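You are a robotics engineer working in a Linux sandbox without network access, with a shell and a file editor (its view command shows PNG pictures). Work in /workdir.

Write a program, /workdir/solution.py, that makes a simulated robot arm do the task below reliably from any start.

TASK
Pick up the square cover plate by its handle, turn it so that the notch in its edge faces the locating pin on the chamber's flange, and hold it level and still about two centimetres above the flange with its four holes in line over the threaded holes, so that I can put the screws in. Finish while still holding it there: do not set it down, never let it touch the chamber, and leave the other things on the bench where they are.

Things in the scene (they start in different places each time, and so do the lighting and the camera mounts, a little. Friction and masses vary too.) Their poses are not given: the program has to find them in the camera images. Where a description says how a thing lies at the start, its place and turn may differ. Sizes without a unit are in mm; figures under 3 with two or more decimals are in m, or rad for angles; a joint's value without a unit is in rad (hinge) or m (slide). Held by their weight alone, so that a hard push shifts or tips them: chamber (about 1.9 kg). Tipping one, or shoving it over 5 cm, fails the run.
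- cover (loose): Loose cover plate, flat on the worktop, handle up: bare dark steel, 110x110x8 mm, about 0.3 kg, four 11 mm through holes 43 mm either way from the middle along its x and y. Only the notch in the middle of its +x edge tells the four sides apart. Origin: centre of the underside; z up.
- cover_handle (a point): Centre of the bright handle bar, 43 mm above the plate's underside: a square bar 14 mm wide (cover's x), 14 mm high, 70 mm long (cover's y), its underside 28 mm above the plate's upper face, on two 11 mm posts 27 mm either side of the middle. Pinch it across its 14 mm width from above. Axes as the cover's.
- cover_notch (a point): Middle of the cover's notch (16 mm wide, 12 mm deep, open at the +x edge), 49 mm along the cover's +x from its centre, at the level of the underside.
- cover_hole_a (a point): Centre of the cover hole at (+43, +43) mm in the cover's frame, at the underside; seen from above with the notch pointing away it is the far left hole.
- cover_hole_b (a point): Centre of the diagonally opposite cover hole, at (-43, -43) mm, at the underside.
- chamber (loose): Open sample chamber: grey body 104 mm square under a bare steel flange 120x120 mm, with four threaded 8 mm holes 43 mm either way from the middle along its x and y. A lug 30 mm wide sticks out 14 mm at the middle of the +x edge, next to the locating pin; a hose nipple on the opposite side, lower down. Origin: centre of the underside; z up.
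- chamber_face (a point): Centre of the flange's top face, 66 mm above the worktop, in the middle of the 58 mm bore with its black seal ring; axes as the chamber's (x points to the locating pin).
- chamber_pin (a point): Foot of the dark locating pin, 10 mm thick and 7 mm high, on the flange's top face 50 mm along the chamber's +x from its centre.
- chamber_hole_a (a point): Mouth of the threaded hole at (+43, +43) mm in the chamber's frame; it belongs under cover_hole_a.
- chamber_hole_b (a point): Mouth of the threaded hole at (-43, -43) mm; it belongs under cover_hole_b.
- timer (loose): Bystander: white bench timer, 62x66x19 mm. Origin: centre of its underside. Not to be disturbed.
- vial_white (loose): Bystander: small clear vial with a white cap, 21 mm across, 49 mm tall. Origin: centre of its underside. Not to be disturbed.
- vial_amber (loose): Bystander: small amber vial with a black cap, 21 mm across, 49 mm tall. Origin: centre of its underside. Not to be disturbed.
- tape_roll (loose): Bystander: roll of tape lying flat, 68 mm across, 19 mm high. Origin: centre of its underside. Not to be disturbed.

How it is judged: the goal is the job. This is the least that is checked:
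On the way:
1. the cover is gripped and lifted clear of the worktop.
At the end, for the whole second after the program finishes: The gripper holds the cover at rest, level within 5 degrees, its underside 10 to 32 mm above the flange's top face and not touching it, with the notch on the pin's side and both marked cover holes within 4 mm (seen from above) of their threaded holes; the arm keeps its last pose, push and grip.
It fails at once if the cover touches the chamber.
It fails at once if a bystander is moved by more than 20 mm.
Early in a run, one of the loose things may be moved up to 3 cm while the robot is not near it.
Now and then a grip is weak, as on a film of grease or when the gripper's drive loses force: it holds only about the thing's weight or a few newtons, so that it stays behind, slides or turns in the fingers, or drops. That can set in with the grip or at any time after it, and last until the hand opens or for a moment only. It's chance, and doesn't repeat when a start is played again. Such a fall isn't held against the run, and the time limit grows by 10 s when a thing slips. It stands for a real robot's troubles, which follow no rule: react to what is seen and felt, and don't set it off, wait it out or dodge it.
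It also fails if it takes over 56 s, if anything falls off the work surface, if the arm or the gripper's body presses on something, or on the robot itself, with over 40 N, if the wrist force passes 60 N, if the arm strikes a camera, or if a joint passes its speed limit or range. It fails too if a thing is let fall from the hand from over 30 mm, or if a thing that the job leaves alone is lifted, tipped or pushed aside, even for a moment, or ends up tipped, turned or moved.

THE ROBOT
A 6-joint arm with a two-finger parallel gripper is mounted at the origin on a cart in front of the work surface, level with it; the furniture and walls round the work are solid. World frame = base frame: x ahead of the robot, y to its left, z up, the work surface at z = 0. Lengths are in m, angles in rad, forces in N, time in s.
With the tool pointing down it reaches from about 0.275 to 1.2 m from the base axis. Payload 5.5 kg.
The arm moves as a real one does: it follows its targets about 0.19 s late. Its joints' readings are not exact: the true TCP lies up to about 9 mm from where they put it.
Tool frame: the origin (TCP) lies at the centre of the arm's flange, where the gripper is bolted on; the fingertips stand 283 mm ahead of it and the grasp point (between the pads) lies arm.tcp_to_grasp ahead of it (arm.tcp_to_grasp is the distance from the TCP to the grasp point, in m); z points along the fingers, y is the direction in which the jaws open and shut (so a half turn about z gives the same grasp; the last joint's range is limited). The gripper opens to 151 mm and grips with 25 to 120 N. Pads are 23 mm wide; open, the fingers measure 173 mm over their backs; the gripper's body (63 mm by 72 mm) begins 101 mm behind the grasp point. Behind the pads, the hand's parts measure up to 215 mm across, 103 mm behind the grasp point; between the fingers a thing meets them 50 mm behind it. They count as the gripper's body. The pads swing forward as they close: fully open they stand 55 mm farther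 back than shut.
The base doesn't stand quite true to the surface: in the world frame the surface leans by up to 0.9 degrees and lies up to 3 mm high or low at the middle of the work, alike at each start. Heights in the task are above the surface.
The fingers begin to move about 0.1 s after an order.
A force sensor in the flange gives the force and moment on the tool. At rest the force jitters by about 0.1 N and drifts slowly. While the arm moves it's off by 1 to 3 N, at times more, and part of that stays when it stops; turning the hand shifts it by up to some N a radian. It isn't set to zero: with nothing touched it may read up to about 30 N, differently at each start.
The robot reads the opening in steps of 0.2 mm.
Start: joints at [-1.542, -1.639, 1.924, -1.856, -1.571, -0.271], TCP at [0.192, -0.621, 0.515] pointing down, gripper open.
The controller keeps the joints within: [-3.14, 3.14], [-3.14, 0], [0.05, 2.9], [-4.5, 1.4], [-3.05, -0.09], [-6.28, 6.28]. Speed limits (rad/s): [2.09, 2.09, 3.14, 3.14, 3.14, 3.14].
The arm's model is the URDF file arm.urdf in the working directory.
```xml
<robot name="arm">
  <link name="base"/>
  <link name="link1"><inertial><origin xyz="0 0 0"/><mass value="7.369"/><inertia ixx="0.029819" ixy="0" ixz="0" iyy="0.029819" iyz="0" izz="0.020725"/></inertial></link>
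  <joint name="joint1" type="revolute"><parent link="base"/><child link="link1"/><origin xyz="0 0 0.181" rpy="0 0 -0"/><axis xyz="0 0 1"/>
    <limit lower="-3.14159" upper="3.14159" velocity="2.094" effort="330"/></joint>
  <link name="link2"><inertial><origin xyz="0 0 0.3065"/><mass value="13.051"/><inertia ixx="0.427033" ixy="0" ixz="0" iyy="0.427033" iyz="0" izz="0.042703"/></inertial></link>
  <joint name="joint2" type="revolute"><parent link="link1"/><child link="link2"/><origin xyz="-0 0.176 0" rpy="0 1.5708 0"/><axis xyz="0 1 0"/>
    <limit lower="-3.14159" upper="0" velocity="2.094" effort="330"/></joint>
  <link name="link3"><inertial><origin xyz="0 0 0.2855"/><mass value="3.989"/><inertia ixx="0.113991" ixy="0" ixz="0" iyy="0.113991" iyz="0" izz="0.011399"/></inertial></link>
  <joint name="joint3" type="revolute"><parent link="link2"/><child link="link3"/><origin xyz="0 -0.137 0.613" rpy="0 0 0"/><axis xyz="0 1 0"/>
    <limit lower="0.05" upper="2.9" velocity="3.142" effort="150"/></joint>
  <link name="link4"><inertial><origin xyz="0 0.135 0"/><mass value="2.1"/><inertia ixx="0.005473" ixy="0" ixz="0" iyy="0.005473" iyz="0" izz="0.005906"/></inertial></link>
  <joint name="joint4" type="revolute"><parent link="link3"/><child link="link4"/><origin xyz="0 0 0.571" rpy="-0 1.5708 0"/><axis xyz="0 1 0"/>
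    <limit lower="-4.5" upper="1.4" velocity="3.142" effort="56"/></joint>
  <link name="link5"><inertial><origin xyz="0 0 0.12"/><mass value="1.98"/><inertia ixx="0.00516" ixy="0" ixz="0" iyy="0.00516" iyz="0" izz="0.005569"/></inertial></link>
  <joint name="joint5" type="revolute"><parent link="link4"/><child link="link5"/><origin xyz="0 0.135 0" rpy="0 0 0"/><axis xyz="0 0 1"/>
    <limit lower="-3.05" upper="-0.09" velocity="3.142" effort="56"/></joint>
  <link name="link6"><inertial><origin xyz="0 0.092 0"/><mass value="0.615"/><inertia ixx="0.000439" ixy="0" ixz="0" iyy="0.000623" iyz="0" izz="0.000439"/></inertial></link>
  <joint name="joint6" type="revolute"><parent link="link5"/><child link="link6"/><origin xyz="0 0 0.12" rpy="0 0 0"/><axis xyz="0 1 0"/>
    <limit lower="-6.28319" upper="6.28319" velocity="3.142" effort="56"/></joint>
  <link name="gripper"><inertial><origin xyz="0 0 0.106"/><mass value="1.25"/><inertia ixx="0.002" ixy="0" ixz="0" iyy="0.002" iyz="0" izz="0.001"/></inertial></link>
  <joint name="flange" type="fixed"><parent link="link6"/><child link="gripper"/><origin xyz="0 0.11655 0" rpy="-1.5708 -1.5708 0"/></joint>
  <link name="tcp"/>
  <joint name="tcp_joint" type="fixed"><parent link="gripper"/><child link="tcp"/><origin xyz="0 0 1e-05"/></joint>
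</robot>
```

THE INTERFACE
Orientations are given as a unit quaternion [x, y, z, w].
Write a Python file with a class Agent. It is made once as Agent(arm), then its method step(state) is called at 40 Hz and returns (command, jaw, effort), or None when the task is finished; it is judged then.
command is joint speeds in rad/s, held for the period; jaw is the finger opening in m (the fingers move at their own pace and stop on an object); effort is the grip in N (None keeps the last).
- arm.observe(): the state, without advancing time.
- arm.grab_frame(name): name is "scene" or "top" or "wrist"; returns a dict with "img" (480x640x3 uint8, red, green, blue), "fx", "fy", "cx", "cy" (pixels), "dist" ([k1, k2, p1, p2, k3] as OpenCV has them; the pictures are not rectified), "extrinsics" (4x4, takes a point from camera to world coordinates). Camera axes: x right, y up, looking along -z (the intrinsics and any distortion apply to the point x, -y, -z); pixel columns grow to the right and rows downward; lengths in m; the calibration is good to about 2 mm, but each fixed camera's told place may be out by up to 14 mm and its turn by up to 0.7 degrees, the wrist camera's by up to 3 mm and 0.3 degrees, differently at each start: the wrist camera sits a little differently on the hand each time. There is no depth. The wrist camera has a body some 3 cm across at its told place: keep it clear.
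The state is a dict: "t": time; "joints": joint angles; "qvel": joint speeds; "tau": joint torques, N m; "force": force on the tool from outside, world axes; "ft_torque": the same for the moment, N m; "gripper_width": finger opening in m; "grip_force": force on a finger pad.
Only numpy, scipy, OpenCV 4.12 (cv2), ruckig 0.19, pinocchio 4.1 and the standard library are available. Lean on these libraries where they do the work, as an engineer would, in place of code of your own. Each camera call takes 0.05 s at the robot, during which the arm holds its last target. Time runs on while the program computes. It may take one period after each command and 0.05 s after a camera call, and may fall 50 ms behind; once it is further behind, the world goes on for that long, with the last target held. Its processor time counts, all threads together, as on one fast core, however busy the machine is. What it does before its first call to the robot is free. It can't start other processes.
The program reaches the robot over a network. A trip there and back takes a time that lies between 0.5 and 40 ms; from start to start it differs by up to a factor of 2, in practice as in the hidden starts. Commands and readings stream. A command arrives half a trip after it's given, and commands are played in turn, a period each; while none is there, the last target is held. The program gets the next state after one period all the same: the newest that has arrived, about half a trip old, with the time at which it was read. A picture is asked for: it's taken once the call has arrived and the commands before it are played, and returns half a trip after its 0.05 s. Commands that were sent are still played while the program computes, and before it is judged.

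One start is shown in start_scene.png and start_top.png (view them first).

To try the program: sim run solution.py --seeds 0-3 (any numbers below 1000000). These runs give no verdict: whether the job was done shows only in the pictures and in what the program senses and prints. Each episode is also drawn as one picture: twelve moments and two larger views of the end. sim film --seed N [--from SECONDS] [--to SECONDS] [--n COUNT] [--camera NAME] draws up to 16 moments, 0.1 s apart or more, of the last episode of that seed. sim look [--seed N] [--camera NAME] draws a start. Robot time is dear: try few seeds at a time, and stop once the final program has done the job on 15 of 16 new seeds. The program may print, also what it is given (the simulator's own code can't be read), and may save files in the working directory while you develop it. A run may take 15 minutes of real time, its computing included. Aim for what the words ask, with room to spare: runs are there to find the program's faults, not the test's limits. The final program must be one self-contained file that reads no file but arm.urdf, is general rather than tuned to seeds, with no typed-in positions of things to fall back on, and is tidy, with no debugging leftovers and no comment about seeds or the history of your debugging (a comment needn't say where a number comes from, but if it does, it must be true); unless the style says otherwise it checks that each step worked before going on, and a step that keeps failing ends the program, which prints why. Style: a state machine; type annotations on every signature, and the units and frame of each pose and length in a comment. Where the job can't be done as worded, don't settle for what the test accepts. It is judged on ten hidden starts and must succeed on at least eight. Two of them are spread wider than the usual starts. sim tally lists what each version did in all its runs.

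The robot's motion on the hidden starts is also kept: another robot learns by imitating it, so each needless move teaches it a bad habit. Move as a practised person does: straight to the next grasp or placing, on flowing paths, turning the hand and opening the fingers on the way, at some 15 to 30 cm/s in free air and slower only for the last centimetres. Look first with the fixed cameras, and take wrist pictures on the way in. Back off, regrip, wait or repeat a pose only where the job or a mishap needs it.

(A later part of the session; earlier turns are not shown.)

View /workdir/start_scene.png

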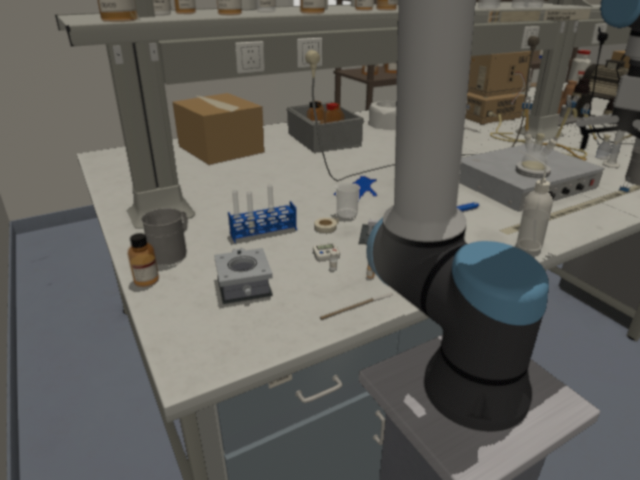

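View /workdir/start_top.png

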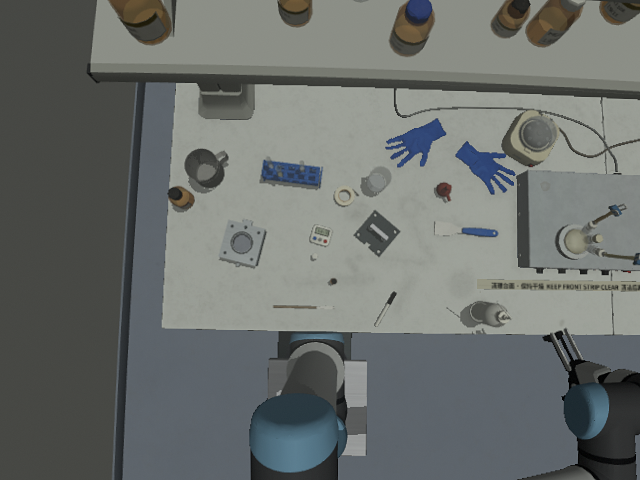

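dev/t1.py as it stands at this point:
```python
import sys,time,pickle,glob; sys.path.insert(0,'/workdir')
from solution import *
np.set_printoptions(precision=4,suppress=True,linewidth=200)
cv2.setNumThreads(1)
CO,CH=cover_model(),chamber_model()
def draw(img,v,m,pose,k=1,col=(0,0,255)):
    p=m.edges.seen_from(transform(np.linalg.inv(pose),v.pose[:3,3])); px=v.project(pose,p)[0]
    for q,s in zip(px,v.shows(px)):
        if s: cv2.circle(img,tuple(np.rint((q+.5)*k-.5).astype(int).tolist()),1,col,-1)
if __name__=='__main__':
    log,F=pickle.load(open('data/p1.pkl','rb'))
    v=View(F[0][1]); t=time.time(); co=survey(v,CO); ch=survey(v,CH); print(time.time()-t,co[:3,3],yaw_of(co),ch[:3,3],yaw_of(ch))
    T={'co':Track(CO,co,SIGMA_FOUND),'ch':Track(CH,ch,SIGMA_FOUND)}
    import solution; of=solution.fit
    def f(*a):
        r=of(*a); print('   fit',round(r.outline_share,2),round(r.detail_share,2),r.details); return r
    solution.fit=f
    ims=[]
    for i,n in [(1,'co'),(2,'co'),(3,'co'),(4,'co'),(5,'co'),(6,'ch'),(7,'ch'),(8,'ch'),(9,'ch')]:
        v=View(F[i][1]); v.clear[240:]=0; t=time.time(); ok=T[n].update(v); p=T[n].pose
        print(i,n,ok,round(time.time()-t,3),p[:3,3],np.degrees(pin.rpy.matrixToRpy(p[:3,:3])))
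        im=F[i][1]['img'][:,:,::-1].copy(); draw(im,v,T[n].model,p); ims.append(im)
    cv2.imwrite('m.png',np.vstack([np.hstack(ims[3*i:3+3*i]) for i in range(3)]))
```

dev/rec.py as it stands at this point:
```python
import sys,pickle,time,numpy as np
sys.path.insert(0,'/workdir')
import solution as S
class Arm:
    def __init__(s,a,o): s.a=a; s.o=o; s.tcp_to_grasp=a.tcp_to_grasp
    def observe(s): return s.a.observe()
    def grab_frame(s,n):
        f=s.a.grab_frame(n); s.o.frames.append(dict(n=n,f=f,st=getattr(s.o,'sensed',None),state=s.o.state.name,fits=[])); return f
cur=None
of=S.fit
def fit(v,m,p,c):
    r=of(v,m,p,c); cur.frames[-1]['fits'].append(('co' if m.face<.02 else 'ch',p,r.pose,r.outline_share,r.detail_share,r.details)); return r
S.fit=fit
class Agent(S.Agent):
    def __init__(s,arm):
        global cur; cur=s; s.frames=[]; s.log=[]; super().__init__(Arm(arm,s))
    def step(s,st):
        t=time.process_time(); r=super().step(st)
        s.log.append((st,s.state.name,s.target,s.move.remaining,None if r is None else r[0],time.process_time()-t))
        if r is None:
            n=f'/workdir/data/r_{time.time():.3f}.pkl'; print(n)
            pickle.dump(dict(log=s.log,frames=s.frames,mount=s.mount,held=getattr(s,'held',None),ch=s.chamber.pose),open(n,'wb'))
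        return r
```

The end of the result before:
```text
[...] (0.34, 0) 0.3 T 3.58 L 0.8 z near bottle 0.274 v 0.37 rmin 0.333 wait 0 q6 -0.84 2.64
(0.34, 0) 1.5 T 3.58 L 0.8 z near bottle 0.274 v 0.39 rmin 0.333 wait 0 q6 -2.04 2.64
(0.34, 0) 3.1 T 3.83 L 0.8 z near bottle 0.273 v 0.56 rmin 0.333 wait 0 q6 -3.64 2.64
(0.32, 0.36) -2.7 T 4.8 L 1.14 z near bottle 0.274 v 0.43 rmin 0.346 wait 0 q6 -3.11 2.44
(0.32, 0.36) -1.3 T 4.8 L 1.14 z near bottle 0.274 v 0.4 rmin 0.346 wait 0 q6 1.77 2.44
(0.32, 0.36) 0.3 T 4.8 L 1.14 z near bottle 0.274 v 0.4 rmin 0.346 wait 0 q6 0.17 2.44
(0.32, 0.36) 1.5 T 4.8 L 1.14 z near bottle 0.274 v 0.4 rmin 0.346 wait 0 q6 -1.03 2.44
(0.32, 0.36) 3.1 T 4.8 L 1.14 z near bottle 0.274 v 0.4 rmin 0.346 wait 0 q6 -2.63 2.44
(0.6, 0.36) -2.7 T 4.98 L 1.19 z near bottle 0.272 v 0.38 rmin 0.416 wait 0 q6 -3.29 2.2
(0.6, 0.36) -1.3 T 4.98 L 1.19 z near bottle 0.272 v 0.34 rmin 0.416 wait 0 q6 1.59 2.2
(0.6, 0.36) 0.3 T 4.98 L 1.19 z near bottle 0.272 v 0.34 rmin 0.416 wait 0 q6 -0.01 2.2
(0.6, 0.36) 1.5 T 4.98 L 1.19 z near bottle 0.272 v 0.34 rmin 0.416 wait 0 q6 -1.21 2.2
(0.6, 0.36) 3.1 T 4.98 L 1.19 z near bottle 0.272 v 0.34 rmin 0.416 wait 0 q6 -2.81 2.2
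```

```bash
cd /workdir; cat > dev/show.py <<'E'
from t1 import *
def rp(T): return np.r_[T[:3,3]*1e3,np.degrees(pin.rpy.matrixToRpy(T[:3,:3]))].round(1)
def show(p,verbose=True):
    D=pickle.load(open(p,'rb')); print(p); last=None
    print([(l[1],round(l[0]['t'],2)) for i,l in enumerate(D['log']) if i==0 or l[1]!=D['log'][i-1][1]],'cpu',np.sort([l[5] for l in D['log']])[-4:].round(3))
    ims=[]
    for F in D['frames'][1:]:
        if F['n']!='wrist': continue
        v=View(F['f']); hand=v.pose@np.linalg.inv(D['mount']); im=F['f']['img'][:,:,::-1].copy()
        for n,pr,po,a,b,c in F['fits']:
            held=n=='co' and F['state'] in('CARRY','HOLD','PUT_BACK','GRIP')
            print(f"  {F['st']['t']:.2f} {F['state']:6s} {n} {a:.2f} {b:.2f} {c:3d}",rp(np.linalg.inv(hand)@po) if held else rp(po),'held' if held else '')
        for n,m in (('co',CO),('ch',CH)):
            x=[f for f in F['fits'] if f[0]==n]
            if x:
                px=v.project(x[-1][2],m.edges.points[::2])[0]
                for q in px:
                    if q[1]<270: cv2.circle(im,tuple(np.rint(q).astype(int).tolist()),0,(0,0,255) if n=='co' else (0,255,0),-1)
        cv2.putText(im,f"{F['st']['t']:.1f} {F['state']}",(110,20),0,.6,(255,0,0),2); ims.append(im[:330,100:540])
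    return ims
if __name__=='__main__':
    ps=sorted(glob.glob('data/r_*')); ps=[ps[int(a)] for a in sys.argv[1:]]
    ims=sum([show(p) for p in ps],[])
    while len(ims)%5: ims.append(ims[0]*0)
    cv2.imwrite('m.png',np.vstack([np.hstack(ims[i:i+5]) for i in range(0,len(ims),5)]))
E
sim run dev/rec.py --seeds 1-2; python3 dev/show.py -2 -1
```

View /workdir/m.png

```text
seed 1: ran (9.7 s)
  peaks (forces smoothed over 0.04 s; joint_speed as a share of its limit): {'wrist_N': 18.14, 'joint_speed': 0.35}
  printed:
    4.3 s: the cover met something
    4.3 s: the cover touched down early
    8.3 s: holding the cover 20.0 mm above the flange, holes within 0.4 mm
    /workdir/data/r_1799221903.928.pkl
seed 2: ran (10.28 s)
  peaks (forces smoothed over 0.04 s; joint_speed as a share of its limit): {'wrist_N': 16.13, 'joint_speed': 0.35}
  printed:
    8.9 s: holding the cover 20.0 mm above the flange, holes within 0.5 mm
    /workdir/data/r_1799221906.766.pkl
seed 1 drawn, picture: /workdir/pics/film_5_1.png
seed 2 drawn, picture: /workdir/pics/film_5_2.png
2 run
data/r_1799221903.928.pkl
[('REACH', 0.05), ('GRIP', 3.76), ('CARRY', 4.18), ('BRAKE', 4.27), ('PUT_BACK', 4.29), ('BRAKE', 4.32), ('RELEASE', 4.34), ('FIND', 4.77), ('REACH', 4.79), ('GRIP', 4.87), ('CARRY', 5.29), ('HOLD', 7.97), ('END', 8.35)] cpu [0.052 0.058 0.063 0.304]
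  2.48 REACH  co 0.94 0.92  48 [466.9 -62.    7.9   0.   -0.2  -1.5] 
  2.83 REACH  co 0.88 0.90  48 [467.5 -61.1   7.9  -0.   -0.3  -1.5] 
  3.21 REACH  co 0.92 0.96  24 [467.5 -60.7   7.   -0.2  -0.4  -1.5] 
  4.18 GRIP   co 0.87 0.96  24 [  0.1  -0.8  41.3 179.6   0.3  89.9] held
  4.79 FIND   co 0.98 0.88  24 [467.1 -60.9   6.6  -0.5  -0.3  -1.4] 
  5.29 GRIP   co 0.86 0.96  24 [ -0.1  -0.9  40.5 179.4   0.2  90. ] held
  5.89 CARRY  co 0.97 1.00  24 [ -0.3  -1.2  42.9 179.2   0.1  89.9] held
  6.94 CARRY  co 0.99 1.00  24 [ -0.3  -1.1  43.  179.1  -0.   89.9] held
  6.94 CARRY  ch 0.92 0.96 127 [506.4 246.4   5.6  -0.3  -0.1  25.3] 
  7.17 CARRY  co 0.96 0.71  24 [ -0.4  -1.1  42.9 179.1  -0.1  89.9] held
  7.17 CARRY  ch 0.96 1.00  85 [506.5 246.9   5.7  -0.5  -0.2  25.3] 
  7.47 CARRY  co 0.93 0.88  24 [ -0.4  -1.2  42.9 179.2  -0.1  90. ] held
  7.47 CARRY  ch 0.92 0.86  28 [506.3 247.4   5.5  -0.5  -0.2  25.3] 
  8.35 HOLD   co 0.93 0.88  24 [ -0.3  -1.2  42.9 179.2  -0.1  89.9] held
data/r_1799221906.766.pkl
[('REACH', 0.05), ('GRIP', 4.67), ('CARRY', 5.09), ('HOLD', 8.53), ('END', 8.93)] cpu [0.052 0.062 0.073 0.36 ]
  3.36 REACH  co 0.00 0.00   0 [587.5 180.5   0.    0.    0.  -59. ] 
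  3.73 REACH  co 0.83 0.54  24 [584.4 190.6  13.2  -0.6  -1.  -59.1] 
  4.11 REACH  co 0.83 0.62  24 [585.1 192.6   9.3  -0.4  -1.2 -58.8] 
  5.09 GRIP   co 0.97 1.00  24 [ -0.6   0.9  44.4 179.9   1.  -89.9] held
  5.69 CARRY  co 0.96 1.00  24 [  -0.9    1.    45.4 -179.7    0.9  -89.9] held
  6.47 CARRY  co 0.97 1.00  24 [  -0.9    1.    45.5 -179.7    0.7  -89.9] held
  7.47 CARRY  co 0.99 1.00  24 [  -0.9    1.1   45.5 -179.6    0.7  -89.9] held
  7.47 CARRY  ch 0.95 0.91  90 [ 434.3 -301.1    8.8   -0.3   -0.2  -23.8] 
  7.70 CARRY  co 0.96 1.00  24 [  -0.9    1.1   45.4 -179.6    0.6  -89.9] held
  7.70 CARRY  ch 0.98 0.91  82 [ 434.2 -301.3    8.8   -0.3   -0.3  -23.9] 
  8.00 CARRY  co 0.97 1.00  24 [  -0.9    1.1   45.4 -179.7    0.5  -89.9] held
  8.00 CARRY  ch 0.92 0.98  42 [ 434.1 -301.3    8.7   -0.3   -0.3  -24. ] 
  8.93 HOLD   co 0.96 0.88  24 [  -0.8    1.2   45.3 -179.7    0.5  -90. ] held
```

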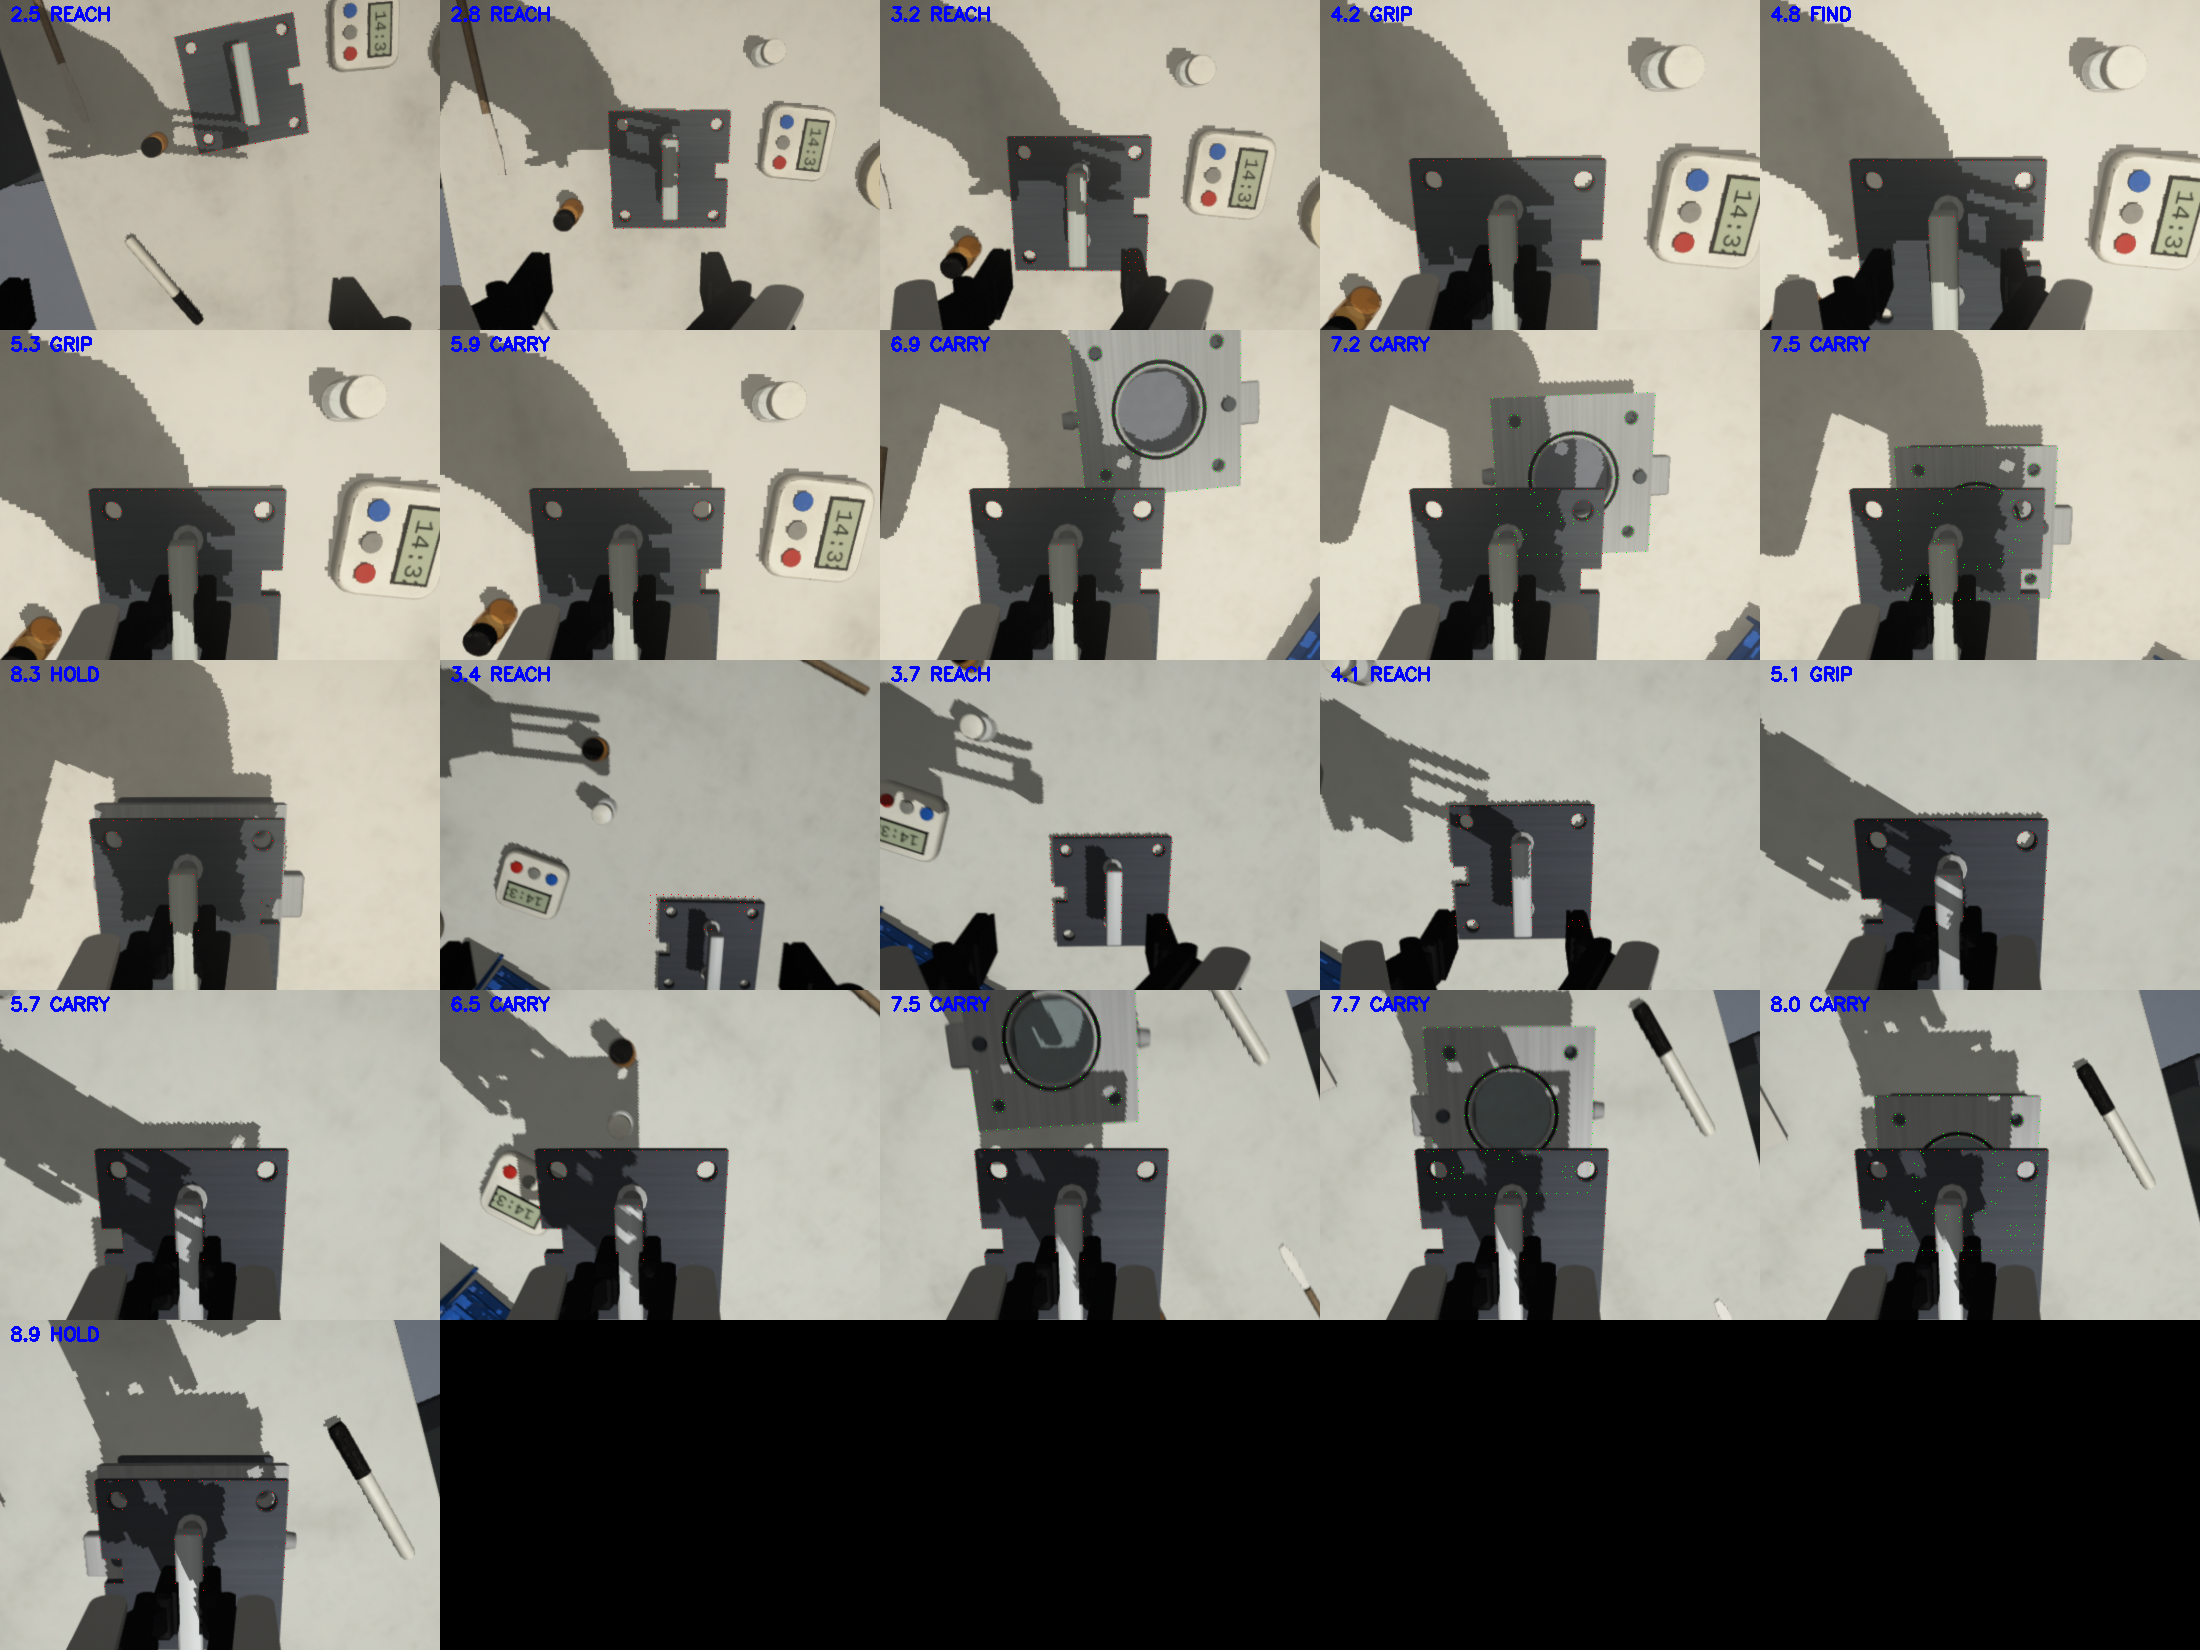

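```bash
cd /workdir; cat > dev/tr.py <<'E'
from t1 import *
K=Kinematics(.2652)
D=pickle.load(open(sorted(glob.glob('data/r_*'))[int(sys.argv[1])],'rb'))
for st,n,T,rem,v,c in D['log']:
    if float(sys.argv[2])<st['t']<float(sys.argv[3]): print(f"{st['t']:.3f} {n:7s} w {st['gripper_width']*1e3:.1f} g {st['grip_force']:.1f}",st['force'].round(1),(K.hand(st['joints'])[:3,3]*1e3).round(1),(T[:3,3]*1e3).round(1),round(abs(st['qvel']).max(),4))
E
python3 dev/tr.py 0 3.7 5.9; python3 dev/tr.py 1 4.9 5.6; python3 dev/tr.py 1 8.4 9
```

```text
3.708 REACH   w 60.0 g 0.0 [-4.1  4.7 -3.6] [467.6 -60.8  65.8] [467.5 -60.7  49.6] 0.2577
3.733 REACH   w 60.0 g 0.0 [-4.   4.9 -3.3] [467.6 -60.8  63.4] [467.5 -60.7  48.7] 0.2409
3.758 GRIP    w 60.0 g 0.0 [-4.1  5.2 -4. ] [467.6 -60.8  61.2] [467.5 -60.7  48. ] 0.222
3.783 GRIP    w 60.0 g 0.0 [-4.3  5.4 -3.1] [467.6 -60.7  59.1] [467.5 -60.7  47.5] 0.2031
3.808 GRIP    w 60.0 g 0.0 [-4.8  4.9 -3.2] [467.5 -60.7  57.2] [467.5 -60.7  47.2] 0.185
3.833 GRIP    w 60.0 g 0.0 [-4.7  4.8 -3.6] [467.5 -60.7  55.5] [467.5 -60.7  47.1] 0.1673
3.858 GRIP    w 60.0 g 0.0 [-4.7  4.6 -3. ] [467.5 -60.7  54. ] [467.5 -60.7  47. ] 0.1479
3.883 GRIP    w 57.4 g 0.0 [-4.4  4.3 -2.6] [467.5 -60.7  52.7] [467.5 -60.7  47. ] 0.1277
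3.908 GRIP    w 53.7 g 0.0 [-5.   4.5 -2.3] [467.4 -60.6  51.6] [467.5 -60.7  47. ] 0.1094
3.933 GRIP    w 49.7 g 0.0 [-4.5  4.7 -2.8] [467.4 -60.6  50.6] [467.5 -60.7  47. ] 0.0917
3.958 GRIP    w 45.6 g 0.0 [-4.7  4.6 -2.7] [467.4 -60.6  49.9] [467.5 -60.7  47. ] 0.0741
3.983 GRIP    w 41.7 g 0.0 [-4.7  4.7 -2.4] [467.4 -60.6  49.3] [467.5 -60.7  47. ] 0.0608
4.008 GRIP    w 37.8 g 0.0 [-4.8  4.8 -2.8] [467.4 -60.6  48.8] [467.5 -60.7  47. ] 0.0476
4.033 GRIP    w 33.7 g 0.0 [-4.8  4.6 -2.6] [467.4 -60.6  48.4] [467.5 -60.7  47. ] 0.0379
4.058 GRIP    w 29.7 g 0.0 [-4.5  4.8 -2.5] [467.4 -60.6  48. ] [467.5 -60.7  47. ] 0.0301
4.083 GRIP    w 25.6 g 0.0 [-4.7  4.8 -2.6] [467.5 -60.6  47.8] [467.5 -60.7  47. ] 0.024
4.108 GRIP    w 21.7 g 0.0 [-4.1  5.  -2.8] [467.5 -60.7  47.6] [467.5 -60.7  47. ] 0.0183
4.133 GRIP    w 17.8 g 0.0 [-4.5  4.6 -2.8] [467.5 -60.7  47.5] [467.5 -60.7  47. ] 0.0142
4.158 GRIP    w 13.8 g 4.8 [2.5 7.1 5.4] [467.5 -60.7  47.4] [467.5 -60.7  47. ] 0.0809
4.183 CARRY   w 11.2 g 60.3 [-7.5  7.1 20.1] [467.9 -60.9  47.7] [467.5 -60.7  47. ] 0.0223
4.267 BRAKE   w 11.0 g 62.1 [-9.4  6.9 15.3] [468.2 -61.   47.9] [467.5 -60.7  47. ] 0.0006
4.292 PUT_BACK w 11.0 g 62.0 [-8.6  6.8 14.2] [468.2 -61.   47.9] [467.5 -60.7  47. ] 0.003
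4.317 BRAKE   w 11.0 g 62.0 [-8.6  6.6 14.5] [468.3 -61.1  47.9] [467.5 -60.7  47. ] 0.0035
4.342 RELEASE w 11.0 g 62.0 [-8.7  6.7 14.4] [468.3 -61.1  47.9] [467.5 -60.7  47. ] 0.0015
4.367 RELEASE w 11.0 g 62.0 [-8.9  6.6 14.7] [468.3 -61.1  47.9] [467.5 -60.7  47. ] 0.0013
4.392 RELEASE w 11.0 g 62.0 [-9.   6.7 14.6] [468.3 -61.1  47.9] [467.5 -60.7  47. ] 0.0011
4.417 RELEASE w 11.0 g 62.1 [-8.8  6.6 14.9] [468.3 -61.1  47.9] [467.5 -60.7  47. ] 0.0004
4.442 RELEASE w 11.0 g 62.1 [-8.9  6.6 14.8] [468.3 -61.1  47.9] [467.5 -60.7  47. ] 0.0007
4.467 RELEASE w 11.0 g 62.1 [-9.   6.9 14.7] [468.3 -61.1  47.9] [467.5 -60.7  47. ] 0.0008
4.492 RELEASE w 13.8 g 8.7 [-3.8  4.5 -4.9] [468.2 -61.   47.7] [467.5 -60.7  47. ] 0.0203
4.517 RELEASE w 17.4 g 0.0 [-4.3  4.4 -2.9] [467.9 -60.9  47.4] [467.5 -60.7  47. ] 0.0115
4.542 RELEASE w 21.5 g 0.0 [-4.6  4.4 -3.1] [467.7 -60.8  47.3] [467.5 -60.7  47. ] 0.0061
4.567 RELEASE w 25.4 g 0.0 [-4.3  4.6 -3. ] [467.6 -60.7  47.2] [467.5 -60.7  47. ] 0.0023
4.592 RELEASE w 29.4 g 0.0 [-4.5  4.4 -3. ] [467.6 -60.7  47.1] [467.5 -60.7  47. ] 0.0017
4.617 RELEASE w 33.5 g 0.0 [-4.4  4.3 -2.7] [467.6 -60.7  47.1] [467.5 -60.7  47. ] 0.0005
4.642 RELEASE w 37.4 g 0.0 [-4.5  4.3 -2.5] [467.5 -60.7  47.1] [467.5 -60.7  47. ] 0.0008
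4.667 RELEASE w 41.5 g 0.0 [-4.5  4.2 -2.6] [467.5 -60.7  47.1] [467.5 -60.7  47. ] 0.0008
4.692 RELEASE w 45.4 g 0.0 [-4.6  4.3 -2.6] [467.5 -60.7  47.1] [467.5 -60.7  47. ] 0.0007
4.717 RELEASE w 49.4 g 0.0 [-4.5  4.5 -2.7] [467.5 -60.7  47. ] [467.5 -60.7  47. ] 0.0008
4.742 RELEASE w 53.5 g 0.0 [-4.3  4.2 -2.6] [467.5 -60.7  47. ] [467.5 -60.7  47. ] 0.0004
4.767 FIND    w 57.4 g 0.0 [-4.5  4.8 -2.7] [467.5 -60.7  47. ] [467.5 -60.7  47. ] 0.0005
4.792 REACH   w 59.5 g 0.0 [-4.5  4.5 -2.5] [467.5 -60.7  47. ] [467.5 -60.7  47. ] 0.0007
4.867 GRIP    w 60.0 g 0.0 [-4.2  4.3 -2.8] [467.5 -60.7  47. ] [467.5 -60.7  47. ] 0.0013
4.892 GRIP    w 60.0 g 0.0 [-4.4  4.6 -2.7] [467.5 -60.7  47. ] [467.4 -60.7  47. ] 0.0006
4.917 GRIP    w 60.0 g 0.0 [-4.2  4.4 -2.9] [467.5 -60.7  47. ] [467.3 -60.8  46.9] 0.0008
4.942 GRIP    w 60.0 g 0.0 [-4.   4.6 -2.7] [467.5 -60.7  47. ] [467.1 -60.8  46.8] 0.0014
4.967 GRIP    w 60.0 g 0.0 [-4.5  4.3 -2.9] [467.5 -60.7  47. ] [467.1 -60.9  46.6] 0.002
4.992 GRIP    w 57.4 g 0.0 [-4.5  4.1 -2.8] [467.5 -60.7  47. ] [467.1 -60.9  46.6] 0.0044
5.017 GRIP    w 53.7 g 0.0 [-4.4  4.3 -2.6] [467.5 -60.8  47. ] [467.1 -60.9  46.6] 0.0096
5.042 GRIP    w 49.7 g 0.0 [-4.4  4.6 -2.4] [467.4 -60.8  47. ] [467.1 -60.9  46.6] 0.0119
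5.067 GRIP    w 45.6 g 0.0 [-4.5  4.1 -2.6] [467.4 -60.8  46.9] [467.1 -60.9  46.6] 0.0112
5.092 GRIP    w 41.7 g 0.0 [-4.6  4.4 -2.5] [467.3 -60.8  46.9] [467.1 -60.9  46.6] 0.0101
5.117 GRIP    w 37.8 g 0.0 [-4.3  4.5 -2.4] [467.3 -60.8  46.8] [467.1 -60.9  46.6] 0.0087
5.142 GRIP    w 33.7 g 0.0 [-4.2  4.4 -2.3] [467.2 -60.8  46.8] [467.1 -60.9  46.6] 0.0075
5.167 GRIP    w 29.7 g 0.0 [-4.4  4.7 -2.5] [467.2 -60.8  46.7] [467.1 -60.9  46.6] 0.0057
5.192 GRIP    w 25.6 g 0.0 [-4.4  4.6 -2. ] [467.2 -60.8  46.7] [467.1 -60.9  46.6] 0.0046
5.217 GRIP    w 21.7 g 0.0 [-4.3  4.8 -2.2] [467.1 -60.8  46.7] [467.1 -60.9  46.6] 0.0035
5.242 GRIP    w 17.8 g 0.0 [-4.6  4.8 -2.3] [467.1 -60.8  46.7] [467.1 -60.9  46.6] 0.0029
5.267 GRIP    w 13.8 g 4.6 [-0.6  7.4  4.7] [467.2 -60.9  46.7] [467.1 -60.9  46.6] 0.0851
5.292 CARRY   w 11.2 g 60.4 [-6.2  6.2 15.6] [467.5 -61.1  47. ] [467.1 -60.9  46.6] 0.0212
5.367 CARRY   w 11.2 g 61.3 [-5.3  5.5  7.5] [467.7 -61.2  47.2] [467.1 -60.9  46.6] 0.0009
5.392 CARRY   w 11.2 g 61.3 [-5.4  5.5  7.2] [467.7 -61.2  47.2] [467.1 -60.9  46.7] 0.0015
5.417 CARRY   w 11.2 g 61.3 [-5.1  5.5  7.2] [467.7 -61.2  47.2] [467.1 -60.9  47. ] 0.0014
5.442 CARRY   w 11.2 g 61.3 [-5.1  5.4  7.4] [467.7 -61.2  47.2] [467.1 -60.9  47.5] 0.001
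5.467 CARRY   w 11.2 g 61.2 [-4.8  5.2  6.1] [467.7 -61.2  47.2] [467.1 -60.9  48.4] 0.0009
5.492 CARRY   w 11.2 g 60.9 [-3.6  4.7  3.9] [467.7 -61.2  47.2] [467.1 -60.9  49.7] 0.002
5.517 CARRY   w 11.2 g 60.3 [-3.   4.   0.9] [467.7 -61.2  47.3] [467.1 -60.9  51.5] 0.0115
5.542 CARRY   w 11.2 g 59.8 [-3.1  4.3 -2.2] [467.5 -61.1  47.3] [467.1 -60.9  53.7] 0.0281
5.567 CARRY   w 11.2 g 59.5 [-3.7  4.7 -4.4] [467.3 -61.   47.4] [467.1 -60.9  56.3] 0.0442
5.592 CARRY   w 11.2 g 59.4 [-4.5  4.8 -5.5] [467.1 -60.9  47.6] [467.1 -60.9  59.4] 0.0652
5.617 CARRY   w 11.2 g 58.9 [-5.3  4.8 -5.7] [466.9 -60.8  48.1] [467.1 -60.9  62.9] 0.0882
5.642 CARRY   w 11.2 g 57.3 [-4.5  4.5 -6.1] [466.8 -60.7  48.9] [467.1 -60.8  66.8] 0.1155
5.667 CARRY   w 11.2 g 55.2 [-4.7  4.1 -6. ] [466.7 -60.7  50.1] [467.1 -60.8  71.2] 0.1473
5.692 CARRY   w 10.7 g 63.7 [-4.8  4.3 -7.3] [466.6 -60.7  51.5] [467.1 -60.8  76. ] 0.1832
5.717 CARRY   w 10.7 g 63.7 [-5.1  4.2 -7.8] [466.6 -60.6  53.3] [467.1 -60.7  81.2] 0.2196
5.742 CARRY   w 10.7 g 63.7 [-4.8  4.7 -6.8] [466.6 -60.6  55.5] [467.1 -60.6  86.9] 0.2577
5.767 CARRY   w 10.7 g 63.7 [-4.6  4.3 -7.2] [466.6 -60.6  58.1] [467.1 -60.4  93. ] 0.297
5.792 CARRY   w 10.7 g 63.7 [-4.5  4.3 -7.6] [466.6 -60.6  61.1] [467.1 -60.2  99.5] 0.336
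5.817 CARRY   w 10.7 g 63.7 [-4.9  4.3 -8.2] [466.6 -60.6  64.5] [467.1 -59.8 106.2] 0.3755
5.842 CARRY   w 10.7 g 63.7 [-4.3  4.3 -7.1] [466.7 -60.5  68.4] [467.2 -59.2 113.1] 0.4161
5.867 CARRY   w 10.7 g 63.7 [-4.3  4.2 -7.5] [466.7 -60.5  72.6] [467.2 -58.5 120. ] 0.4543
5.892 CARRY   w 10.7 g 63.7 [-4.8  4.7 -7.9] [466.8 -60.5  77.2] [467.3 -57.5 127. ] 0.489
4.917 GRIP    w 37.8 g 0.0 [-2.1 -3.6 -8.7] [584.9 192.6  50.8] [585.1 192.6  49.3] 0.0372
4.942 GRIP    w 33.7 g 0.0 [-2.1 -3.6 -8.4] [584.9 192.6  50.4] [585.1 192.6  49.3] 0.0294
4.967 GRIP    w 29.7 g 0.0 [-2.3 -3.6 -8.4] [585.  192.6  50.2] [585.1 192.6  49.3] 0.0241
4.992 GRIP    w 25.6 g 0.0 [-2.4 -3.3 -8.6] [585.  192.6  50. ] [585.1 192.6  49.3] 0.019
5.017 GRIP    w 21.7 g 0.0 [-2.3 -2.9 -8.7] [585.  192.6  49.8] [585.1 192.6  49.3] 0.0147
5.042 GRIP    w 17.8 g 0.0 [-2.5 -3.2 -8.7] [585.  192.6  49.7] [585.1 192.6  49.3] 0.0107
5.067 GRIP    w 13.8 g 5.0 [  1.2 -13.4  -2. ] [585.  192.6  49.6] [585.1 192.6  49.3] 0.0531
5.092 CARRY   w 10.8 g 58.3 [-8.3 -3.8 16.2] [585.4 192.5  49.9] [585.1 192.6  49.3] 0.0249
5.167 CARRY   w 10.7 g 61.8 [-6.7 -4.2  6. ] [585.7 192.6  50.1] [585.1 192.6  49.3] 0.0011
5.192 CARRY   w 10.7 g 61.8 [-6.8 -4.2  6.5] [585.7 192.6  50.1] [585.1 192.6  49.4] 0.0017
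5.217 CARRY   w 10.7 g 61.9 [-7.5 -4.2  6.8] [585.7 192.6  50.1] [585.1 192.6  49.7] 0.001
5.242 CARRY   w 10.7 g 61.9 [-7.3 -4.2  6.8] [585.7 192.6  50.1] [585.1 192.6  50.2] 0.0008
5.267 CARRY   w 10.7 g 61.9 [-6.9 -4.3  6.5] [585.7 192.6  50.1] [585.1 192.6  51.1] 0.001
5.292 CARRY   w 10.7 g 61.7 [-6.2 -3.9  4.9] [585.7 192.6  50.1] [585.1 192.6  52.4] 0.0019
5.317 CARRY   w 10.7 g 61.0 [-3.7 -3.6  0.3] [585.7 192.6  50.1] [585.1 192.6  54.1] 0.0031
5.342 CARRY   w 10.7 g 60.2 [-0.4 -3.1 -6.6] [585.7 192.6  50.2] [585.1 192.6  56.3] 0.0137
5.367 CARRY   w 10.7 g 60.3 [ -2.   -3.1 -10.7] [585.5 192.6  50.3] [585.1 192.6  59. ] 0.0326
5.392 CARRY   w 10.7 g 60.4 [ -2.6  -3.3 -12.4] [585.2 192.6  50.4] [585.1 192.6  62. ] 0.0546
5.417 CARRY   w 10.7 g 60.4 [ -3.2  -2.9 -12.6] [584.9 192.6  50.8] [585.1 192.6  65.5] 0.074
5.442 CARRY   w 10.7 g 60.4 [ -3.   -2.8 -12.9] [584.7 192.6  51.6] [585.  192.5  69.5] 0.0971
5.467 CARRY   w 10.7 g 60.4 [ -2.8  -3.7 -13.3] [584.6 192.6  52.6] [585.  192.5  73.8] 0.1209
5.492 CARRY   w 10.7 g 60.4 [ -3.1  -3.1 -13.1] [584.5 192.5  54.1] [585.  192.4  78.6] 0.1495
5.517 CARRY   w 10.7 g 60.4 [ -3.5  -3.2 -13.1] [584.5 192.5  55.9] [585.  192.2  83.9] 0.1791
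5.542 CARRY   w 10.7 g 60.4 [ -3.7  -3.4 -13.1] [584.5 192.5  58.1] [584.9 192.   89.6] 0.213
5.567 CARRY   w 10.7 g 60.4 [ -3.   -2.6 -13.1] [584.5 192.5  60.7] [584.8 191.7  95.7] 0.2455
5.592 CARRY   w 10.7 g 60.4 [ -3.3  -2.4 -13.7] [584.5 192.4  63.7] [584.6 191.1 102.1] 0.278
8.408 CARRY   w 10.7 g 60.4 [ -0.4  -3.5 -11.8] [ 435.7 -299.8  156.9] [ 435.1 -302.   142.4] 0.1907
8.433 CARRY   w 10.7 g 60.4 [ -0.4  -4.1 -12.4] [ 435.5 -300.2  154.8] [ 435.1 -302.   141.6] 0.1792
8.458 CARRY   w 10.7 g 60.4 [  0.4  -3.8 -12.4] [ 435.4 -300.5  152.8] [ 435.1 -302.   141. ] 0.1678
8.483 CARRY   w 10.7 g 60.4 [ -0.4  -4.  -11.9] [ 435.3 -300.7  150.9] [ 435.1 -302.   140.5] 0.1567
8.508 CARRY   w 10.7 g 60.4 [ -1.3  -3.8 -12.4] [ 435.2 -301.   149.2] [ 435.1 -302.   140.3] 0.143
8.533 HOLD    w 10.7 g 60.4 [ -1.1  -3.3 -12.1] [ 435.1 -301.1  147.7] [ 435.1 -302.   140.2] 0.1269
8.558 HOLD    w 10.7 g 60.4 [ -1.6  -3.6 -12.9] [ 435.  -301.2  146.3] [ 435.1 -302.   140.2] 0.1129
8.583 HOLD    w 10.7 g 60.4 [ -1.5  -3.7 -13.4] [ 435.  -301.3  145. ] [ 435.1 -302.   140.2] 0.0986
8.608 HOLD    w 10.7 g 60.4 [ -1.1  -3.9 -12.8] [ 434.9 -301.4  144. ] [ 435.1 -302.   140.2] 0.0837
8.633 HOLD    w 10.7 g 60.4 [ -1.3  -4.1 -12.2] [ 434.9 -301.5  143.1] [ 435.1 -302.   140.2] 0.0693
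8.658 HOLD    w 10.7 g 60.4 [ -1.   -3.6 -12.2] [ 434.9 -301.5  142.4] [ 435.1 -302.   140.2] 0.0565
8.683 HOLD    w 10.7 g 60.4 [ -1.1  -3.4 -11.9] [ 434.9 -301.6  141.8] [ 435.1 -302.   140.2] 0.0458
8.708 HOLD    w 10.7 g 60.4 [ -1.3  -3.6 -12.5] [ 434.9 -301.6  141.4] [ 435.1 -302.   140.2] 0.0365
8.733 HOLD    w 10.7 g 60.4 [ -1.   -3.6 -12.7] [ 434.9 -301.6  141. ] [ 435.1 -302.   140.2] 0.0286
8.758 HOLD    w 10.7 g 60.4 [ -1.2  -3.6 -12.4] [ 434.9 -301.7  140.8] [ 435.1 -302.   140.2] 0.0222
8.783 HOLD    w 10.7 g 60.4 [ -1.1  -3.7 -12.3] [ 434.9 -301.7  140.6] [ 435.1 -302.   140.2] 0.0188
8.808 HOLD    w 10.7 g 60.4 [ -0.7  -4.3 -11.8] [ 434.9 -301.7  140.4] [ 435.1 -302.   140.2] 0.0133
8.833 HOLD    w 10.7 g 60.4 [ -1.   -4.1 -11.6] [ 434.9 -301.7  140.3] [ 435.1 -302.   140.2] 0.012
8.858 HOLD    w 10.7 g 60.4 [ -1.   -3.7 -11.7] [ 434.9 -301.7  140.2] [ 435.1 -302.   140.2] 0.0093
8.883 HOLD    w 10.7 g 60.4 [ -0.9  -3.8 -11.8] [ 434.9 -301.8  140.1] [ 435.1 -302.   140.2] 0.0063
8.908 HOLD    w 10.7 g 60.4 [ -0.8  -3.6 -11.7] [ 434.9 -301.8  140.1] [ 435.1 -302.   140.2] 0.0064
8.933 END     w 10.7 g 60.4 [ -0.5  -3.6 -11.8] [ 434.9 -301.8  140. ] [ 435.1 -302.   140.2] 0.0035
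```

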